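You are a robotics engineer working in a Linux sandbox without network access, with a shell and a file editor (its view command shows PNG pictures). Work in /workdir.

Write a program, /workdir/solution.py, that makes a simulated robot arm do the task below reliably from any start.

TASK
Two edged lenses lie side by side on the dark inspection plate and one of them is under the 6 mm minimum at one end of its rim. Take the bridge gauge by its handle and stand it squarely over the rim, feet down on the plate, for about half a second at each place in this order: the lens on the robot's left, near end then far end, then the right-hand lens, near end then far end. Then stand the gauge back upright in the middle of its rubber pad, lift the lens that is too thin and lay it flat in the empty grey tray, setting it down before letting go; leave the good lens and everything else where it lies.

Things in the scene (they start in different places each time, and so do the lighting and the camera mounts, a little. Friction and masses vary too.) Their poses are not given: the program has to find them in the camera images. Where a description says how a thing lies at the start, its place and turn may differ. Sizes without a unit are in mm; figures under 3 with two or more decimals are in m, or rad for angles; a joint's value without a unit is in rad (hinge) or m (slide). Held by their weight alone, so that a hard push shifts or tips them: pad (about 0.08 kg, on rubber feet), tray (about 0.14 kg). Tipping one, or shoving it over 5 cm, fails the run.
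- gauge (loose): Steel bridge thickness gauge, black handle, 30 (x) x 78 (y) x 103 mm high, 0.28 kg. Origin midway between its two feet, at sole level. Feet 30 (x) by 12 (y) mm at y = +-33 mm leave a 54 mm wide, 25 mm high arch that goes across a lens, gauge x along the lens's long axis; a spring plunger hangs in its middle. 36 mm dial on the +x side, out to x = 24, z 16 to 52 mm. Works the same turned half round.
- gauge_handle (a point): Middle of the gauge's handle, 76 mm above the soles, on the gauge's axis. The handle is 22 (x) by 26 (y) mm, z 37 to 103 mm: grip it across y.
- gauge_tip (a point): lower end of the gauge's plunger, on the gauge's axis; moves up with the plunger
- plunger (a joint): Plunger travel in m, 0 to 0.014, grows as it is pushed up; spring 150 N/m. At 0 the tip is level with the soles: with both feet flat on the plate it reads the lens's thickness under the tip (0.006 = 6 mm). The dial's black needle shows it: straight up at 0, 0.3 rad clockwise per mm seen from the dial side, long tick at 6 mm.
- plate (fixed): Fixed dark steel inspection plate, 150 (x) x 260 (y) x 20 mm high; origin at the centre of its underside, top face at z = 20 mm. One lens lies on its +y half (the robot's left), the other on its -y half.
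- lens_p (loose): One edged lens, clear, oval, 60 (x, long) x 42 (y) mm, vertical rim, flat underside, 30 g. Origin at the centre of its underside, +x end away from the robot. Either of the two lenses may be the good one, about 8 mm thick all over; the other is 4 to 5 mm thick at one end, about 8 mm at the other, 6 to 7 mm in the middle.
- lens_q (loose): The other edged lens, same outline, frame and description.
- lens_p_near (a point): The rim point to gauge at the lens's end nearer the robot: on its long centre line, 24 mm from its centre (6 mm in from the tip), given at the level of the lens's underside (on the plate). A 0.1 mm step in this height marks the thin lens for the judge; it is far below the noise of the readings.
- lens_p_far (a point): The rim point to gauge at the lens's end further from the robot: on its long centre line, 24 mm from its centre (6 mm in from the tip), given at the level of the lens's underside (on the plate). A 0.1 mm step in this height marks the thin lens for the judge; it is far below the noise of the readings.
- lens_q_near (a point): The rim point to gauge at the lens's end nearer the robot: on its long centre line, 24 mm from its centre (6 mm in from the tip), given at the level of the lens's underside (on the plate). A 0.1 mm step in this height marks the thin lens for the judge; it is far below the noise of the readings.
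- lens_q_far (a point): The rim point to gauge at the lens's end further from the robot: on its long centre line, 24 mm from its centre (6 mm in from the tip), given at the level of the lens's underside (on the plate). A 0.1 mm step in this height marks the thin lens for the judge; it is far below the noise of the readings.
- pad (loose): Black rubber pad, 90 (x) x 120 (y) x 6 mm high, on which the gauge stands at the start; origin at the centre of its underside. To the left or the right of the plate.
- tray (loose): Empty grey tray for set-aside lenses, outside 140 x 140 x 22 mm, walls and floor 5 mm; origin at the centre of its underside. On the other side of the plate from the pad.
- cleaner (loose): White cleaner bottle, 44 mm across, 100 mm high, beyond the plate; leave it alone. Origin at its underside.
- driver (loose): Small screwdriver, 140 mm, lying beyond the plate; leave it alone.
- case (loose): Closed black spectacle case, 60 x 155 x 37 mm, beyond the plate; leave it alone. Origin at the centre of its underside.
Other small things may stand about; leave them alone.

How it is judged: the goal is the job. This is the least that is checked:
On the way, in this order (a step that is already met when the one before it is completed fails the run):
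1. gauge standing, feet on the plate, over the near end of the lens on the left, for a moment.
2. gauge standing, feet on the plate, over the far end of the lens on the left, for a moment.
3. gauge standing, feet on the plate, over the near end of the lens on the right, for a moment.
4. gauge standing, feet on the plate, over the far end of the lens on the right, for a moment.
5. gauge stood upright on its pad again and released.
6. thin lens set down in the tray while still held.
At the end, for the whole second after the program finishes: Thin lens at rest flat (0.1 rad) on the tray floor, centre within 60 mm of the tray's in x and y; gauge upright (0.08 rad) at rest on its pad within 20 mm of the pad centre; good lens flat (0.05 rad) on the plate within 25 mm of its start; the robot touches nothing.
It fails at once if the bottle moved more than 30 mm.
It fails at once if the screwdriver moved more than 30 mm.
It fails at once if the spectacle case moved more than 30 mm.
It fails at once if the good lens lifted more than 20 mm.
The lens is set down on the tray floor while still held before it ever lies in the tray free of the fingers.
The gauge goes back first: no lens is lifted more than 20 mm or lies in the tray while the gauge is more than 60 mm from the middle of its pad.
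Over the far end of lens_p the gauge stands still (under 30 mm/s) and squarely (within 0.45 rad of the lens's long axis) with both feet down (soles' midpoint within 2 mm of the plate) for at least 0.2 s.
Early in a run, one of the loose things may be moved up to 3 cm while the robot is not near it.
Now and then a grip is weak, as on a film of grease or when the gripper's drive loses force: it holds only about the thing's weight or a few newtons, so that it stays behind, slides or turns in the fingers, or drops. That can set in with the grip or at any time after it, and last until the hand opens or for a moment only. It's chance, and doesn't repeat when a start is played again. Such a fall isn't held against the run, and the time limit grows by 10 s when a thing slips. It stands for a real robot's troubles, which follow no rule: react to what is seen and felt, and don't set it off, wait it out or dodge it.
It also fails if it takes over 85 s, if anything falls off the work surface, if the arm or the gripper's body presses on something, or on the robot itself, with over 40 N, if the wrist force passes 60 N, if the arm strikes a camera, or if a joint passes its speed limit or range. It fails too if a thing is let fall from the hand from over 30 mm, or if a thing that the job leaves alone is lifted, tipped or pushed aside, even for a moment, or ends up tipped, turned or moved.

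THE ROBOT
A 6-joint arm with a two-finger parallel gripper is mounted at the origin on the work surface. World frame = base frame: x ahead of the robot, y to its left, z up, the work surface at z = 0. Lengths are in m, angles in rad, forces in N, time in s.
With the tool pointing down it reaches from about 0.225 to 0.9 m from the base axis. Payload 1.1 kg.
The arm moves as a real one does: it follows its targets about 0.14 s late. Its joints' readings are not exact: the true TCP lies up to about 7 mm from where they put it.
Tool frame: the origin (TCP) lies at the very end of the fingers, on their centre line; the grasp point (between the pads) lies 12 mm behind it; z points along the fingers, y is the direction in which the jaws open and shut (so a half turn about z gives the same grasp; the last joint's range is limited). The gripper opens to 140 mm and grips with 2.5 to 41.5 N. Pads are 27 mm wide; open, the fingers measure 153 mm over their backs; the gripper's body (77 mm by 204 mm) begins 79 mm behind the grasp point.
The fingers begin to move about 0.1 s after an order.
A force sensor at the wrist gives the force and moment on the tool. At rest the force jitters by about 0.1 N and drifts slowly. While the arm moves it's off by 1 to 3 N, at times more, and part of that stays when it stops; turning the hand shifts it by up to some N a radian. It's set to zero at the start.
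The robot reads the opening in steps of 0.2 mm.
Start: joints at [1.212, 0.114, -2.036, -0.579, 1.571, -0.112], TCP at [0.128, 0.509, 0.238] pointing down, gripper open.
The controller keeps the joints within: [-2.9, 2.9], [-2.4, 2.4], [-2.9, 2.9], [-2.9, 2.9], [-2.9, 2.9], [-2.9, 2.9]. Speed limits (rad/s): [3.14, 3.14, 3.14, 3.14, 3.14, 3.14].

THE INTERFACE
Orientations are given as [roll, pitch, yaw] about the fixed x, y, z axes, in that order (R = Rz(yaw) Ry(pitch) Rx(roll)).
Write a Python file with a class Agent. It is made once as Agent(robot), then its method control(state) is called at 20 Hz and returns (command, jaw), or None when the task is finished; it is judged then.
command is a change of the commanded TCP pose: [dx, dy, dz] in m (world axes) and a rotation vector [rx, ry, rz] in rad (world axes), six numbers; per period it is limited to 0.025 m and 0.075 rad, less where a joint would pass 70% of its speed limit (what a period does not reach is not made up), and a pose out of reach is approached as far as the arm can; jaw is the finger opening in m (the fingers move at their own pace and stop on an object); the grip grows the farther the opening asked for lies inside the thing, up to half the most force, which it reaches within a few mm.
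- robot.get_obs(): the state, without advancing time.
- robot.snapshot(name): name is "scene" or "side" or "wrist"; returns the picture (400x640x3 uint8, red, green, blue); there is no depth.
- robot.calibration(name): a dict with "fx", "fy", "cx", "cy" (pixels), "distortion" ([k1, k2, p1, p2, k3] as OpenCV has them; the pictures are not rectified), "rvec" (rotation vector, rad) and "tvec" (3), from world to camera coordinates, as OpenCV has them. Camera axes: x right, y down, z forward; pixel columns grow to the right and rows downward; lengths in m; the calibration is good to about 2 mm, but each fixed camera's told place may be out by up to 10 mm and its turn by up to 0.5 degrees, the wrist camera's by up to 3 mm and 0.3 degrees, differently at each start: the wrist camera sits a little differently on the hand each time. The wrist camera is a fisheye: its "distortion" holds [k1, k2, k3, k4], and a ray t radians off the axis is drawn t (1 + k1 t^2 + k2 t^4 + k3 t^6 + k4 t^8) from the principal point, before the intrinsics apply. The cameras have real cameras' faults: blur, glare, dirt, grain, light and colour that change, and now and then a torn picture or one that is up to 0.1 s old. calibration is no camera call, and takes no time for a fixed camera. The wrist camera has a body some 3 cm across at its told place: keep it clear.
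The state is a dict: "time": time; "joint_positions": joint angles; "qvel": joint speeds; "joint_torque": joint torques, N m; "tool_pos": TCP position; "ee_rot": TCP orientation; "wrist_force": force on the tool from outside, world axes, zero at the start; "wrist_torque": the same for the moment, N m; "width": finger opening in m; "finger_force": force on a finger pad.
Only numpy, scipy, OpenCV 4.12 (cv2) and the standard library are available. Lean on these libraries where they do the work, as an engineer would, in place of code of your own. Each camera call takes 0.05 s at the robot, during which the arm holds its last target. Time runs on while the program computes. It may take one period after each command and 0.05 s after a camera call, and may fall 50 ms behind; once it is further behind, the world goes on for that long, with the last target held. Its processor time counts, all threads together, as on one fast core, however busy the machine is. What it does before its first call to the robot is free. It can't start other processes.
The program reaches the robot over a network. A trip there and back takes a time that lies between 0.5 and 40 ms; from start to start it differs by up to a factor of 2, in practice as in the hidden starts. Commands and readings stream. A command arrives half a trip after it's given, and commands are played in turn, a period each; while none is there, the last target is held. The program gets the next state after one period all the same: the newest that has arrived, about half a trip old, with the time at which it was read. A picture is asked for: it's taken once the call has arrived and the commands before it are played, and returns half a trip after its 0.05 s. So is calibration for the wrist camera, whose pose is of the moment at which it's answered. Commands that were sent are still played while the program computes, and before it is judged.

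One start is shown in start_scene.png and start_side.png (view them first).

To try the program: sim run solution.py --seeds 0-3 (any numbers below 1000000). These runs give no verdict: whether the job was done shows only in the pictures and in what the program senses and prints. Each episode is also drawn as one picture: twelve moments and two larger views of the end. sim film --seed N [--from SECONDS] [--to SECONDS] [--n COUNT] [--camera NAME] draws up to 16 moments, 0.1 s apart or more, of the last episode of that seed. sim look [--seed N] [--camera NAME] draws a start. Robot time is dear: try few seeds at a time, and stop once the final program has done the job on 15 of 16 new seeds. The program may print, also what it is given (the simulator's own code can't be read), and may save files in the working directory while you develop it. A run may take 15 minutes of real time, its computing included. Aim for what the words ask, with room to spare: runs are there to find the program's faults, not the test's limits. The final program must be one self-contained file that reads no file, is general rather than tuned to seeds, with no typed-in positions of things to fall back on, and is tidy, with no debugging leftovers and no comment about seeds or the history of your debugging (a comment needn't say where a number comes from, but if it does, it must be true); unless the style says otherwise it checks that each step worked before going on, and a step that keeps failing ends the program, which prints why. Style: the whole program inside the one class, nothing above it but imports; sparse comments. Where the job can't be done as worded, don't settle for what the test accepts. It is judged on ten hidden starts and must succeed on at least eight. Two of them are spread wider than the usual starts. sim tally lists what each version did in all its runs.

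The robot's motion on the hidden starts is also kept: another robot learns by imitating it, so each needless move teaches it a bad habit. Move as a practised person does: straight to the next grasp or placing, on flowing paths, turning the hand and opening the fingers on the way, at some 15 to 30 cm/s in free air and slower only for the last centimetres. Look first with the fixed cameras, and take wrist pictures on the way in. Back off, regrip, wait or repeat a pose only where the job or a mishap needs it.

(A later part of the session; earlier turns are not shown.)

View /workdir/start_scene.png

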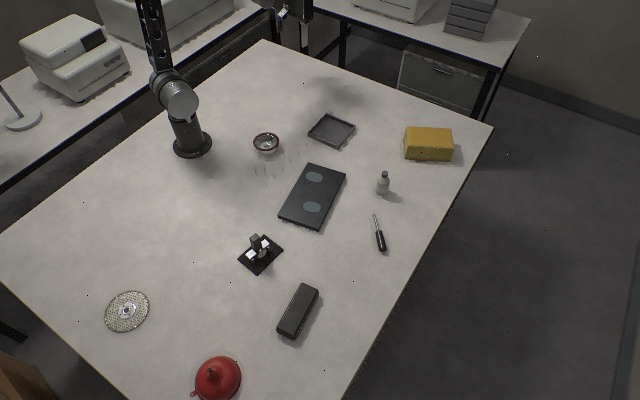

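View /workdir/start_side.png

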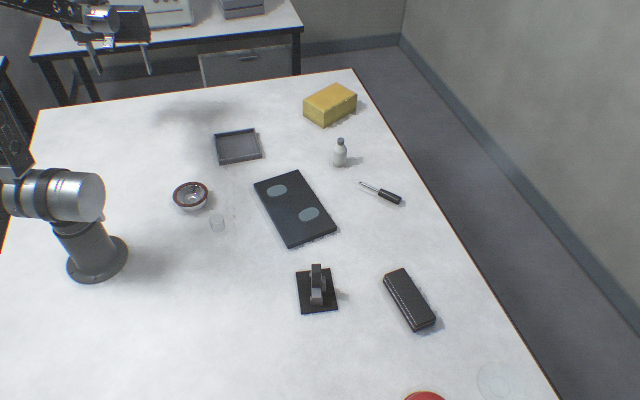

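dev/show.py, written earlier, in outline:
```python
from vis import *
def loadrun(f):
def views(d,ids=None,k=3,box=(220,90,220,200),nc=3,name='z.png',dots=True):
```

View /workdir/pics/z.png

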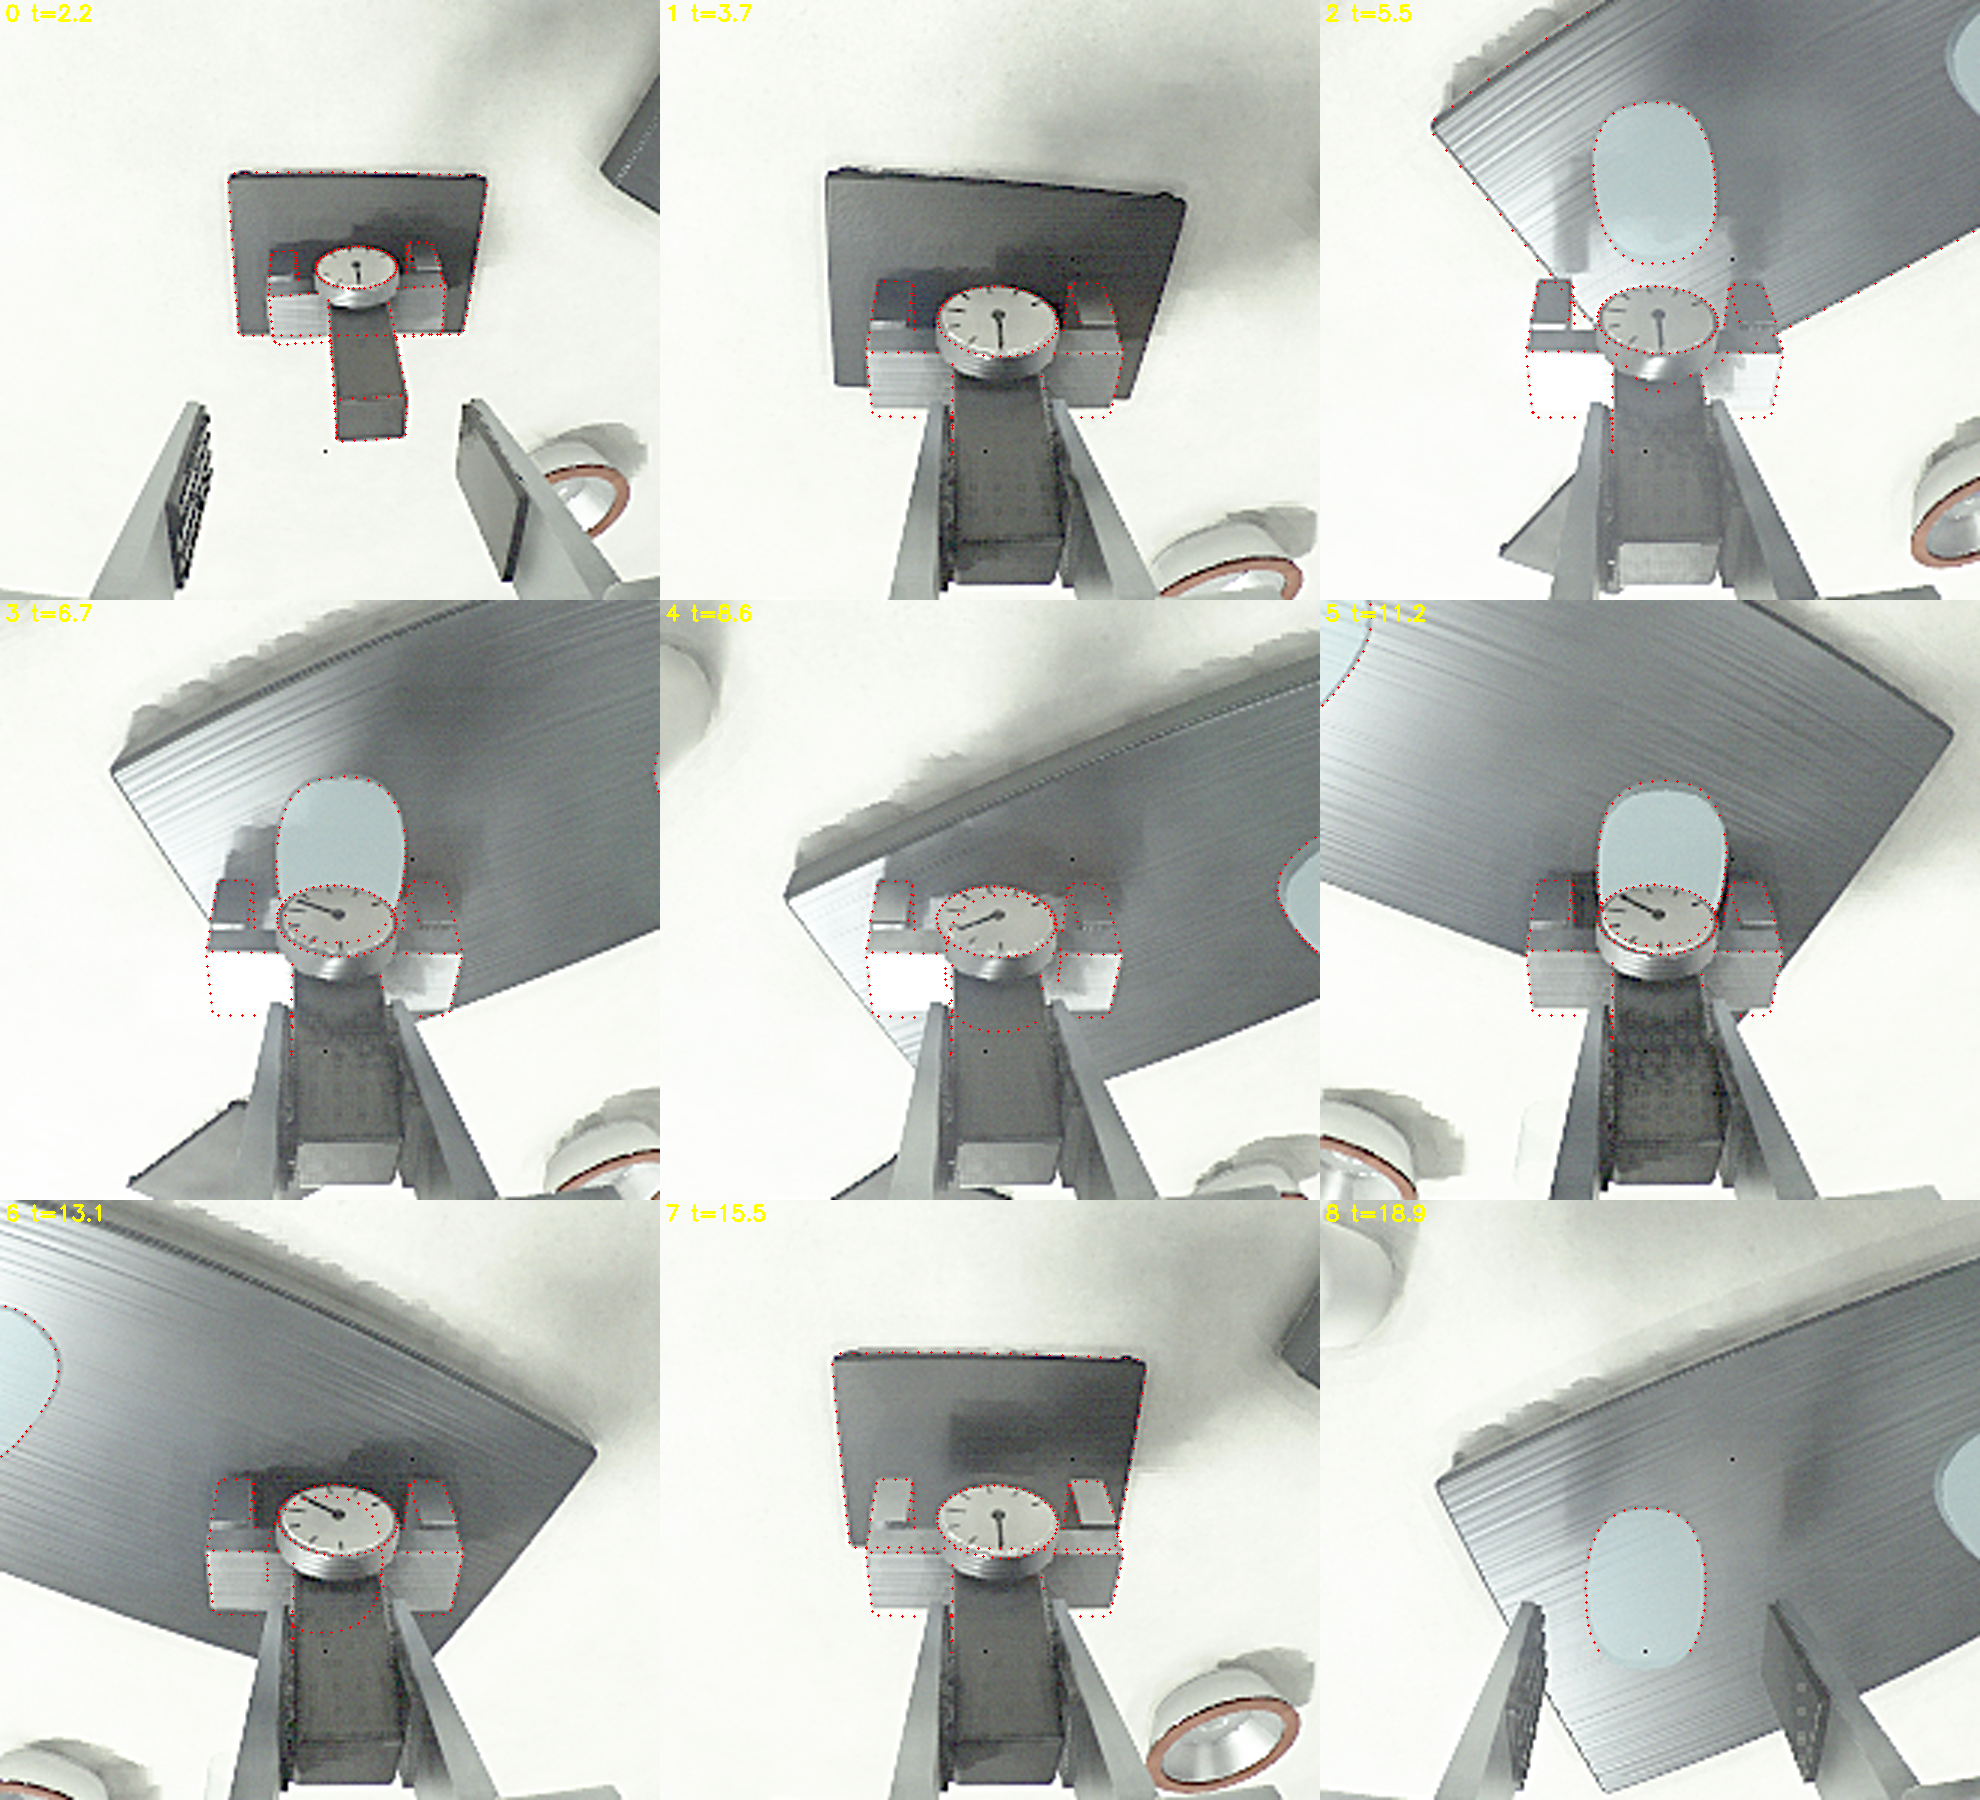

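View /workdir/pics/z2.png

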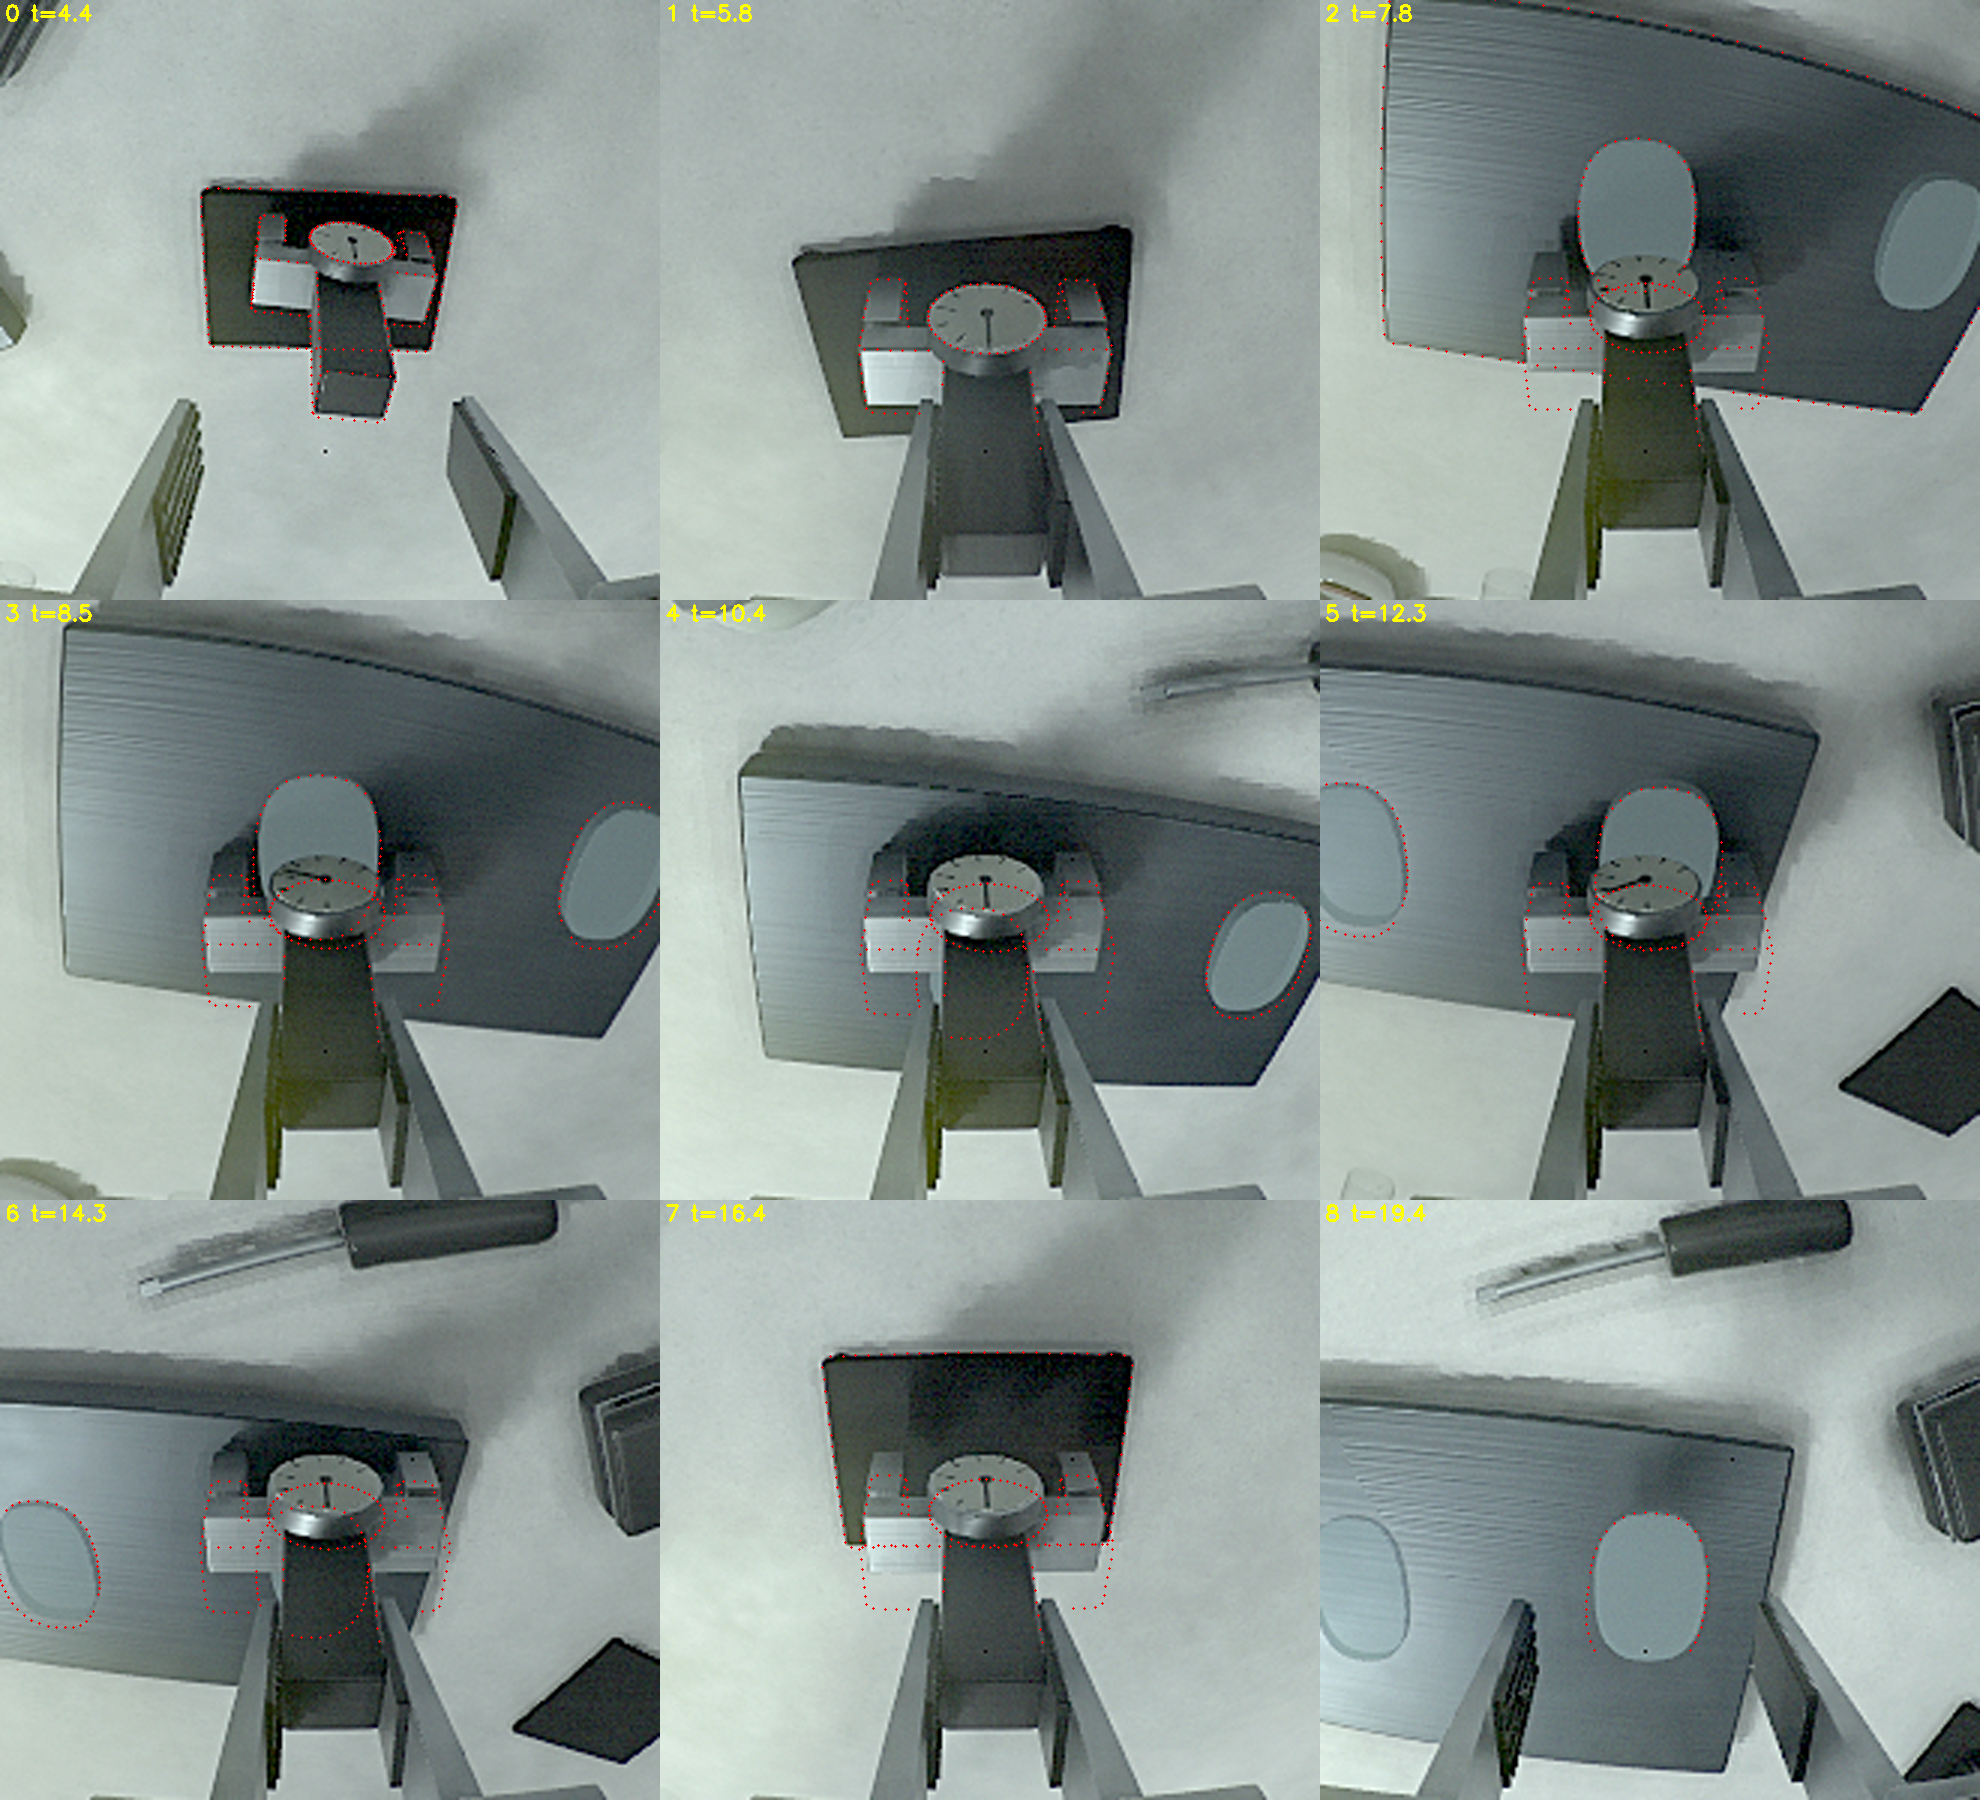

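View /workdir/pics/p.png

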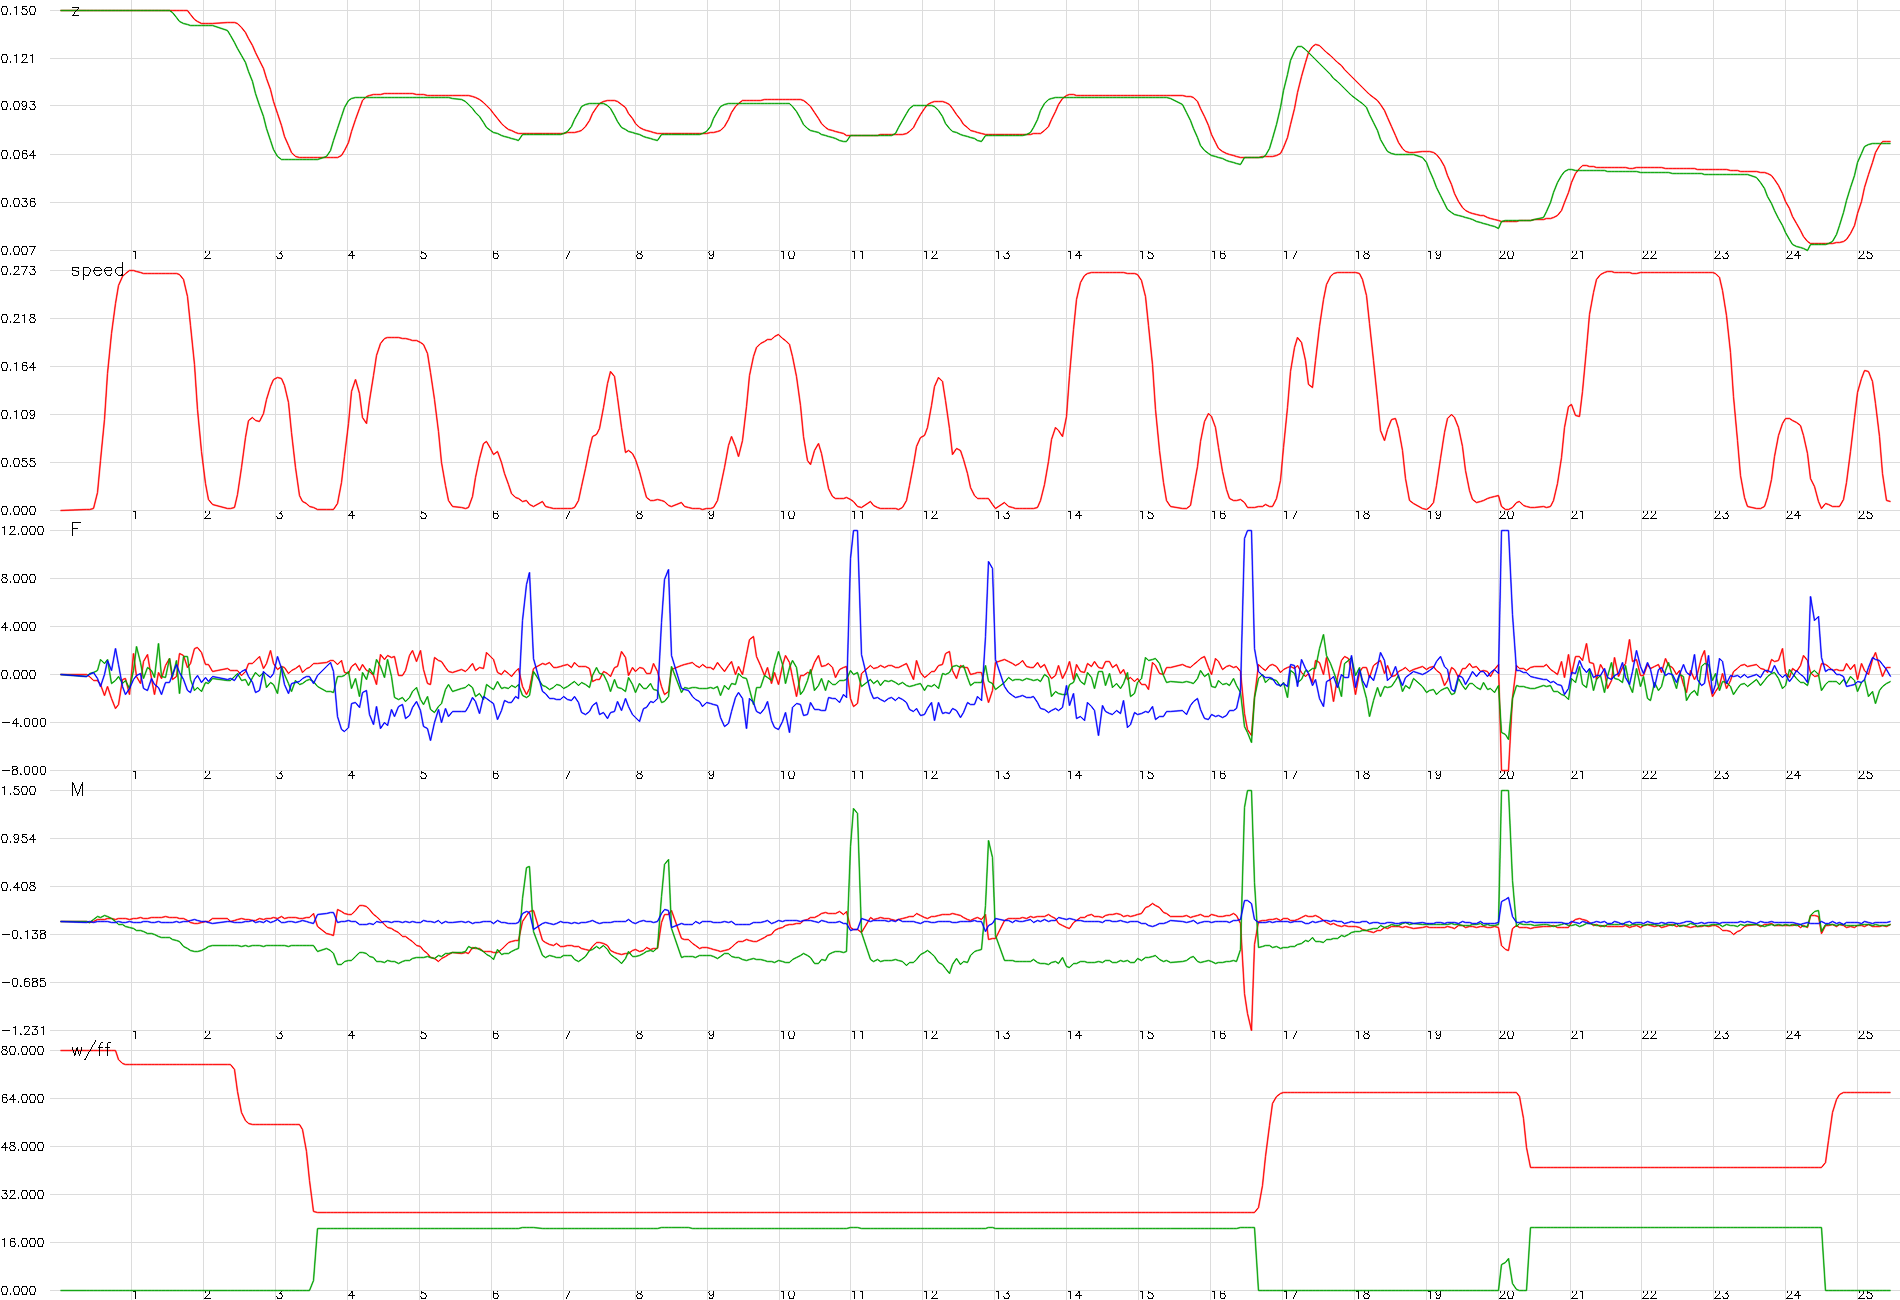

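```bash
cd /workdir/dev; python3 -c "
from show import *
np.set_printoptions(suppress=True,precision=2,linewidth=200)
d=loadrun('9407');plot(d,4,17)
for l in d['log']:
  s=l[0]
  if 5.5<s['time']<8.7: print('%.3f'%s['time'],s['tool_pos']*1000,(l[1][:3,3]-s['tool_pos'])*1000,s['wrist_force'],s['wrist_torque'],'%.1f %.2f'%(s['width']*1000,s['finger_force']))
d=loadrun('9408');print()
for l in d['log']:
  s=l[0]
  if 7.8<s['time']<8.9 or 19.6<s['time']<20.6: print('%.3f'%s['time'],s['tool_pos']*1000,l[1][:3,3]*1000,s['wrist_force'],s['wrist_torque'],'%.1f %.2f'%(s['width']*1000,s['finger_force']))
"
```

View /workdir/pics/p.png

View /workdir/pics/film_24_0.png

```text
5.508 [ 570.93 -295.48   65.98] [-0.4  -0.92 -1.4 ] [-0.53  0.06  0.01] [-0.1  -0.25  0.01] 52.5 0.00
5.558 [ 571.18 -295.7    66.04] [-0.66 -0.7  -1.46] [-0.01  0.01  0.27] [-0.08 -0.25  0.  ] 44.7 0.00
5.608 [ 571.31 -295.82   66.08] [-0.78 -0.59 -1.5 ] [-0.6   0.16  0.21] [-0.09 -0.25  0.  ] 34.8 0.00
5.658 [ 571.31 -296.35   66.22] [-0.78 -0.06 -1.65] [ 0.84  1.83 -0.75] [ 0.24 -0.54 -0.18] 25.9 20.70
5.708 [ 571.32 -296.3    66.15] [-0.8  -0.1  -1.34] [-0.61 -0.71  1.85] [-0.11 -0.11  0.06] 25.9 20.74
5.825 [ 571.3  -296.3    66.15] [-0.79 -0.1   0.18] [-0.31 -0.9   1.97] [-0.12 -0.21  0.02] 25.9 20.74
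5.875 [ 571.21 -296.32   66.09] [-0.72 -0.06  3.87] [-0.66 -1.58  1.28] [-0.3  -0.19  0.09] 25.9 17.85
5.925 [ 571.16 -296.3    66.08] [-0.7  -0.06  9.59] [-0.56 -1.26  0.84] [-0.3  -0.24  0.07] 25.9 15.70
5.975 [ 570.92 -296.12   66.27] [-0.5  -0.23 16.41] [-0.91 -0.8  -1.62] [-0.29 -0.36  0.04] 25.9 15.46
6.025 [ 570.02 -295.55   67.36] [ 0.37 -0.57 22.32] [-0.49 -0.6  -2.16] [-0.25 -0.37  0.03] 25.9 15.44
6.075 [ 569.04 -294.95   70.21] [ 1.36  0.22 25.19] [-0.57 -1.17 -1.38] [-0.24 -0.3   0.04] 25.9 15.43
6.125 [ 568.48 -294.62   75.15] [ 2.01  3.38 23.87] [-0.88  0.23 -2.32] [-0.25 -0.27  0.04] 25.9 15.43
6.175 [ 568.7  -294.55   81.71] [ 1.97  9.49 18.83] [-1.09  0.38 -2.95] [-0.11 -0.41 -0.02] 25.9 20.75
6.225 [ 569.25 -294.51   88.71] [ 1.7  18.43 12.06] [-0.95  0.83 -1.67] [-0.2  -0.37  0.02] 25.9 20.75
6.275 [ 570.09 -293.33   94.93] [ 1.22 28.64  5.85] [-0.98 -0.64 -1.04] [-0.25 -0.34  0.02] 25.9 20.75
6.325 [ 571.21 -290.21   99.63] [ 0.5  38.47  1.15] [-1.11 -1.64 -2.19] [-0.29 -0.36  0.04] 25.9 20.75
6.375 [ 571.75 -284.04  102.1 ] [ 0.38 45.79 -1.32] [-1.38 -0.55 -1.64] [-0.28 -0.38  0.06] 25.9 20.75
6.425 [ 571.65 -274.75  102.56] [ 0.9  49.98 -1.79] [ 0.85 -0.06 -1.23] [-0.26 -0.36  0.03] 25.9 20.75
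6.475 [ 571.61 -263.19  102.14] [ 1.37 51.92 -1.37] [-0.04 -1.13 -3.66] [-0.19 -0.39  0.03] 25.9 20.75
6.525 [ 571.69 -250.32  101.7 ] [ 1.71 52.55 -0.93] [-0.15 -0.86 -2.46] [-0.14 -0.39  0.03] 25.9 20.75
6.575 [ 572.02 -236.97  101.53] [ 1.8  52.68 -0.76] [-2.25  0.62 -1.32] [-0.1  -0.39  0.01] 25.9 20.75
6.625 [ 572.5  -223.45  101.57] [ 1.74 52.66 -0.79] [ 0.2   0.11 -3.4 ] [-0.1  -0.42 -0.  ] 25.9 20.75
6.675 [ 573.01 -209.91  101.66] [ 1.65 52.61 -0.89] [-1.56 -1.27 -2.34] [-0.07 -0.41 -0.  ] 25.9 20.75
6.725 [ 573.49 -196.37  101.75] [ 1.6  52.57 -0.98] [-1.4  -1.87 -1.21] [-0.07 -0.42  0.01] 25.9 20.75
6.775 [ 573.92 -182.84  101.8 ] [ 1.59 52.53 -1.03] [-1.77  0.55 -3.48] [-0.05 -0.43  0.  ] 25.9 20.75
6.825 [ 574.32 -169.33  101.82] [ 1.61 52.51 -1.04] [-1.    0.16 -4.42] [-0.04 -0.41 -0.01] 25.9 20.75
6.875 [ 574.72 -155.83  101.82] [ 1.63 52.5  -1.05] [ 0.87 -0.11 -2.21] [-0.03 -0.41 -0.01] 25.9 20.75
6.925 [ 575.12 -142.34  101.83] [ 1.66 52.51 -1.06] [-2.99  0.81 -2.66] [-0.04 -0.42 -0.01] 25.9 20.75
6.975 [ 575.51 -128.86  101.83] [ 1.69 52.52 -1.06] [-2.14  0.9  -1.92] [-0.01 -0.41 -0.01] 25.9 20.75
7.025 [ 575.9  -115.39  101.84] [ 1.71 52.54 -1.06] [-0.99 -0.14 -2.07] [ 0.01 -0.4  -0.  ] 25.9 20.75
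7.075 [ 576.3  -101.91  101.84] [ 1.74 52.56 -1.07] [-0.2   0.64 -0.38] [ 0.01 -0.4  -0.  ] 25.9 20.75
7.125 [576.69 -88.44 101.84] [ 1.77 52.59 -1.07] [-1.35  2.3  -1.02] [ 0.02 -0.43 -0.01] 25.9 20.75
7.175 [577.08 -74.97 101.85] [ 1.8  52.61 -1.07] [-1.77  1.08 -3.1 ] [ 0.03 -0.4   0.  ] 25.9 20.75
7.225 [577.48 -61.5  101.85] [ 1.83 52.62 -1.08] [-1.04 -1.13 -4.47] [ 0.06 -0.41 -0.01] 25.9 20.75
7.275 [577.87 -48.03 101.85] [ 1.84 52.11 -1.08] [-0.   -2.03 -3.5 ] [ 0.06 -0.42 -0.  ] 25.9 20.75
7.325 [578.26 -34.57 101.85] [ 1.8  50.01 -1.08] [-1.42 -1.53 -2.01] [ 0.06 -0.4  -0.01] 25.9 20.75
7.375 [578.66 -21.13 101.85] [ 1.69 45.54 -1.08] [-1.91 -0.3  -2.23] [ 0.09 -0.41 -0.01] 25.9 20.75
7.425 [579.02  -7.93 101.86] [ 1.52 38.51 -1.08] [-0.24  0.24 -2.41] [ 0.13 -0.42 -0.01] 25.9 20.75
7.475 [579.13   4.49 101.91] [ 1.52 29.55 -1.13] [ 0.2   0.55 -0.1 ] [ 0.16 -0.41 -0.02] 25.9 20.75
7.525 [578.95  15.43 101.93] [ 1.74 19.97 -1.15] [-1.43  0.28 -3.11] [ 0.23 -0.38 -0.05] 25.9 20.75
7.575 [578.94  24.21 102.  ] [ 1.75 11.38 -1.23] [-1.15  1.07 -2.64] [ 0.27 -0.38 -0.05] 25.9 20.75
7.625 [579.22  30.36 102.09] [ 1.48  5.23 -1.32] [-1.51  1.24 -2.65] [ 0.27 -0.4  -0.05] 25.9 20.75
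7.675 [579.6   33.98 102.13] [ 1.1   1.61 -1.36] [-0.13 -0.08 -2.43] [ 0.24 -0.39 -0.04] 25.9 20.75
7.725 [579.93  35.61 102.1 ] [ 0.77 -0.02 -1.33] [-0.09  0.4  -2.29] [ 0.18 -0.38 -0.02] 25.9 20.75
7.775 [580.16  36.05 102.03] [ 0.6  -0.37 -1.42] [-0.22  0.15 -2.14] [ 0.16 -0.39  0.01] 25.9 20.75
7.892 [580.53  35.99 101.88] [ 0.58  0.15 -2.26] [-0.21 -0.15 -2.43] [ 0.13 -0.4  -0.  ] 25.9 20.75
7.942 [580.65  35.98 101.86] [ 1.15  1.07 -4.18] [-0.13 -0.2  -2.19] [ 0.11 -0.38  0.  ] 25.9 20.75
7.992 [580.81  35.99 101.77] [ 1.8   2.13 -6.4 ] [-0.29  0.05 -1.81] [ 0.13 -0.37  0.01] 25.9 20.75
8.042 [581.17  36.   101.38] [ 2.03  2.9  -8.49] [-0.78 -0.2  -2.28] [ 0.13 -0.36  0.  ] 25.9 20.75
8.092 [581.78  36.27 100.4 ] [  1.65   2.93 -10.33] [-0.59 -0.15 -1.88] [ 0.08 -0.37  0.  ] 25.9 20.75
8.142 [582.47  37.05  98.71] [  0.97   2.17 -11.86] [-0.18 -0.05 -1.72] [ 0.12 -0.37  0.  ] 25.9 20.75
8.192 [583.09  37.91  96.46] [  0.35   1.31 -12.69] [-0.45  0.78 -2.28] [ 0.1  -0.35  0.  ] 25.9 20.75
8.242 [583.6   38.64  93.87] [ -0.16   0.58 -12.13] [-0.95  0.3  -2.  ] [ 0.09 -0.28 -0.01] 25.9 20.75
8.292 [584.32  39.05  91.35] [-0.88  0.18 -0.3 ] [-7.01 -0.77 20.78] [-0.34  2.26 -0.05] 25.9 20.75
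8.342 [587.06  39.34  91.25] [-3.62 -0.11 -0.2 ] [-4.91 -0.66 21.38] [-0.16  2.18 -0.1 ] 25.9 20.79
8.392 [588.47  39.51  91.23] [-5.03 -0.29 -0.18] [-1.4  -0.8  14.91] [0.01 1.09 0.02] 25.9 20.81
8.442 [587.99  39.62  91.4 ] [-4.55 -0.4  -0.34] [1.34 0.22 1.83] [ 0.14 -0.48  0.02] 25.9 20.75
8.558 [585.33  39.64  91.45] [-1.89 -0.42 -0.39] [-0.19  0.02 -1.23] [ 0.12 -0.38 -0.  ] 25.9 20.74
8.608 [584.81  39.67  91.46] [-1.37 -0.44 -0.41] [-0.01  0.31 -1.19] [ 0.12 -0.39  0.  ] 25.9 20.74
8.658 [584.45  39.74  91.48] [-1.01 -0.52 -0.43] [-0.32  0.02 -1.33] [ 0.1  -0.39  0.01] 25.9 20.74

7.808 [552.76 146.34  93.95] [555.1  143.28  80.21] [ 1.86 -1.18 -3.03] [-0.37 -0.47  0.  ] 25.9 20.66
7.858 [554.31 144.68  91.61] [555.1  143.28  78.5 ] [ 1.41 -1.45 -2.01] [-0.36 -0.41  0.01] 25.9 20.66
7.908 [554.85 143.97  88.36] [555.1  143.28  77.62] [-0.09 -0.3  -2.73] [-0.36 -0.34  0.02] 25.9 20.66
7.958 [555.41 143.85  85.19] [555.1  143.28  76.92] [ 0.55 -0.9  -3.41] [-0.33 -0.4  -0.  ] 25.9 20.66
8.008 [555.47 143.85  82.33] [555.1  143.28  76.22] [ 0.24 -1.55 -3.6 ] [-0.32 -0.39 -0.01] 25.9 20.66
8.058 [555.21 143.81  80.15] [555.1  143.28  75.52] [ 0.51 -0.81 -3.98] [-0.33 -0.38  0.01] 25.9 20.66
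8.108 [555.15 143.81  78.84] [555.1  143.28  74.82] [ 0.47 -1.2  -2.91] [-0.33 -0.36  0.01] 25.9 20.66
8.158 [555.3  143.82  78.12] [555.1  143.28  74.12] [ 0.07 -1.18 -2.78] [-0.29 -0.33  0.01] 25.9 20.66
8.208 [555.52 143.83  77.62] [555.1  143.28  73.42] [ 0.01 -0.82 -2.3 ] [-0.32 -0.33 -0.  ] 25.9 20.66
8.258 [555.68 143.84  77.11] [555.1  143.28  72.72] [ 0.85 -1.3  -2.4 ] [-0.31 -0.34 -0.01] 25.9 20.66
8.308 [555.74 143.84  76.5 ] [555.1  143.28  72.02] [ 0.19 -1.4  -2.01] [-0.3  -0.29  0.01] 25.9 20.66
8.358 [556.26 143.96  76.37] [555.1  143.28  76.07] [-1.04 -2.41  4.3 ] [-0.01  0.28  0.09] 25.9 20.68
8.408 [556.76 144.04  76.33] [555.1  143.28  76.07] [-1.75 -2.32  7.89] [0.08 0.65 0.14] 25.9 20.67
8.458 [557.03 144.11  76.32] [555.1  143.28  76.07] [-1.48 -1.86  8.7 ] [0.08 0.71 0.12] 25.9 20.67
8.508 [556.88 144.17  76.38] [555.1  143.28  76.07] [0.39 0.59 1.51] [ 0.13 -0.07 -0.06] 25.9 20.67
8.642 [555.76 143.87  76.47] [555.1  143.28  76.07] [ 0.71 -1.58 -1.23] [-0.19 -0.41 -0.02] 25.9 20.67
8.692 [555.57 143.84  76.49] [555.1  143.28  76.07] [ 0.77 -1.12 -1.25] [-0.2  -0.39 -0.04] 25.9 20.67
8.742 [555.44 143.81  76.51] [555.1  143.28  76.07] [ 0.87 -1.23 -1.38] [-0.2  -0.4  -0.03] 25.9 20.67
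8.792 [555.34 143.78  76.52] [555.1  143.28  76.07] [ 0.99 -1.08 -1.86] [-0.25 -0.39 -0.03] 25.9 20.67
8.842 [555.26 143.76  76.54] [555.1  143.28  76.07] [ 0.71 -1.1  -2.13] [-0.27 -0.4  -0.  ] 25.9 20.66
8.892 [555.2  143.74  76.56] [555.1  143.28  76.07] [ 0.54 -1.18 -2.32] [-0.3  -0.38 -0.02] 25.9 20.66
19.650 [537.57 156.18  28.57] [537.59 155.59  24.87] [ 0.57 -0.79  0.17] [-0.05 -0.03 -0.01] 65.9 0.00
19.700 [537.83 156.26  28.21] [537.59 155.59  24.17] [ 0.66 -1.12 -0.24] [-0.07 -0.04 -0.01] 65.9 0.00
19.750 [538.   156.31  27.77] [537.59 155.59  23.47] [ 0.24 -1.25  0.24] [-0.05 -0.02 -0.  ] 65.9 0.00
19.800 [538.11 156.33  27.21] [537.59 155.59  22.77] [ 0.32 -0.69  0.2 ] [-0.06 -0.04 -0.02] 65.9 0.00
19.850 [538.16 156.35  26.55] [537.59 155.59  22.07] [ 0.22 -1.32 -0.17] [-0.06 -0.03 -0.02] 65.9 0.00
19.900 [538.18 156.35  25.82] [537.59 155.59  21.37] [-0.2  -1.23  0.12] [-0.06 -0.04 -0.01] 65.9 0.00
19.950 [538.15 156.35  25.06] [537.59 155.59  20.67] [ 0.36 -1.53  0.38] [-0.05 -0.04 -0.02] 65.9 0.00
20.000 [538.04 156.32  24.25] [537.59 155.59  19.97] [ 0.75 -1.    0.03] [-0.06 -0.03 -0.01] 65.9 0.00
20.050 [538.13 156.36  24.05] [537.59 155.59  23.75] [-10.82  -4.85  16.88] [-0.27  1.97  0.24] 65.9 8.43
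20.100 [538.14 156.38  24.02] [537.59 155.59  24.75] [-11.43  -5.07  18.66] [-0.32  2.15  0.26] 65.9 9.16
20.150 [538.16 156.39  23.99] [537.59 155.59  24.75] [-12.2   -5.47  21.15] [-0.32  2.3   0.28] 65.9 10.43
20.200 [538.09 156.36  24.1 ] [537.59 155.59  24.75] [-1.97 -2.04  4.93] [-0.07  0.47  0.06] 65.9 2.28
20.250 [537.69 156.27  24.18] [537.59 155.59  24.75] [ 0.69 -0.97  0.28] [-0.04 -0.06 -0.01] 65.9 0.05
20.300 [537.23 156.19  24.28] [537.59 155.59  24.75] [ 0.5  -1.01  0.31] [-0.07 -0.02 -0.01] 64.3 0.00
20.350 [537.06 156.16  24.47] [537.59 155.59  24.75] [ 0.49 -1.04  0.11] [-0.06 -0.03  0.  ] 57.2 0.00
20.400 [537.   156.15  24.63] [537.59 155.59  24.75] [ 0.32 -1.16  0.13] [-0.07 -0.03 -0.01] 47.5 0.00
20.450 [537.04 156.13  24.77] [537.59 155.59  24.75] [ 0.52 -1.22 -0.2 ] [-0.08 -0.03 -0.  ] 41.0 20.77
20.500 [537.13 156.15  24.9 ] [537.59 155.59  24.98] [ 0.66 -1.24 -0.32] [-0.07 -0.04 -0.01] 40.8 20.74
```

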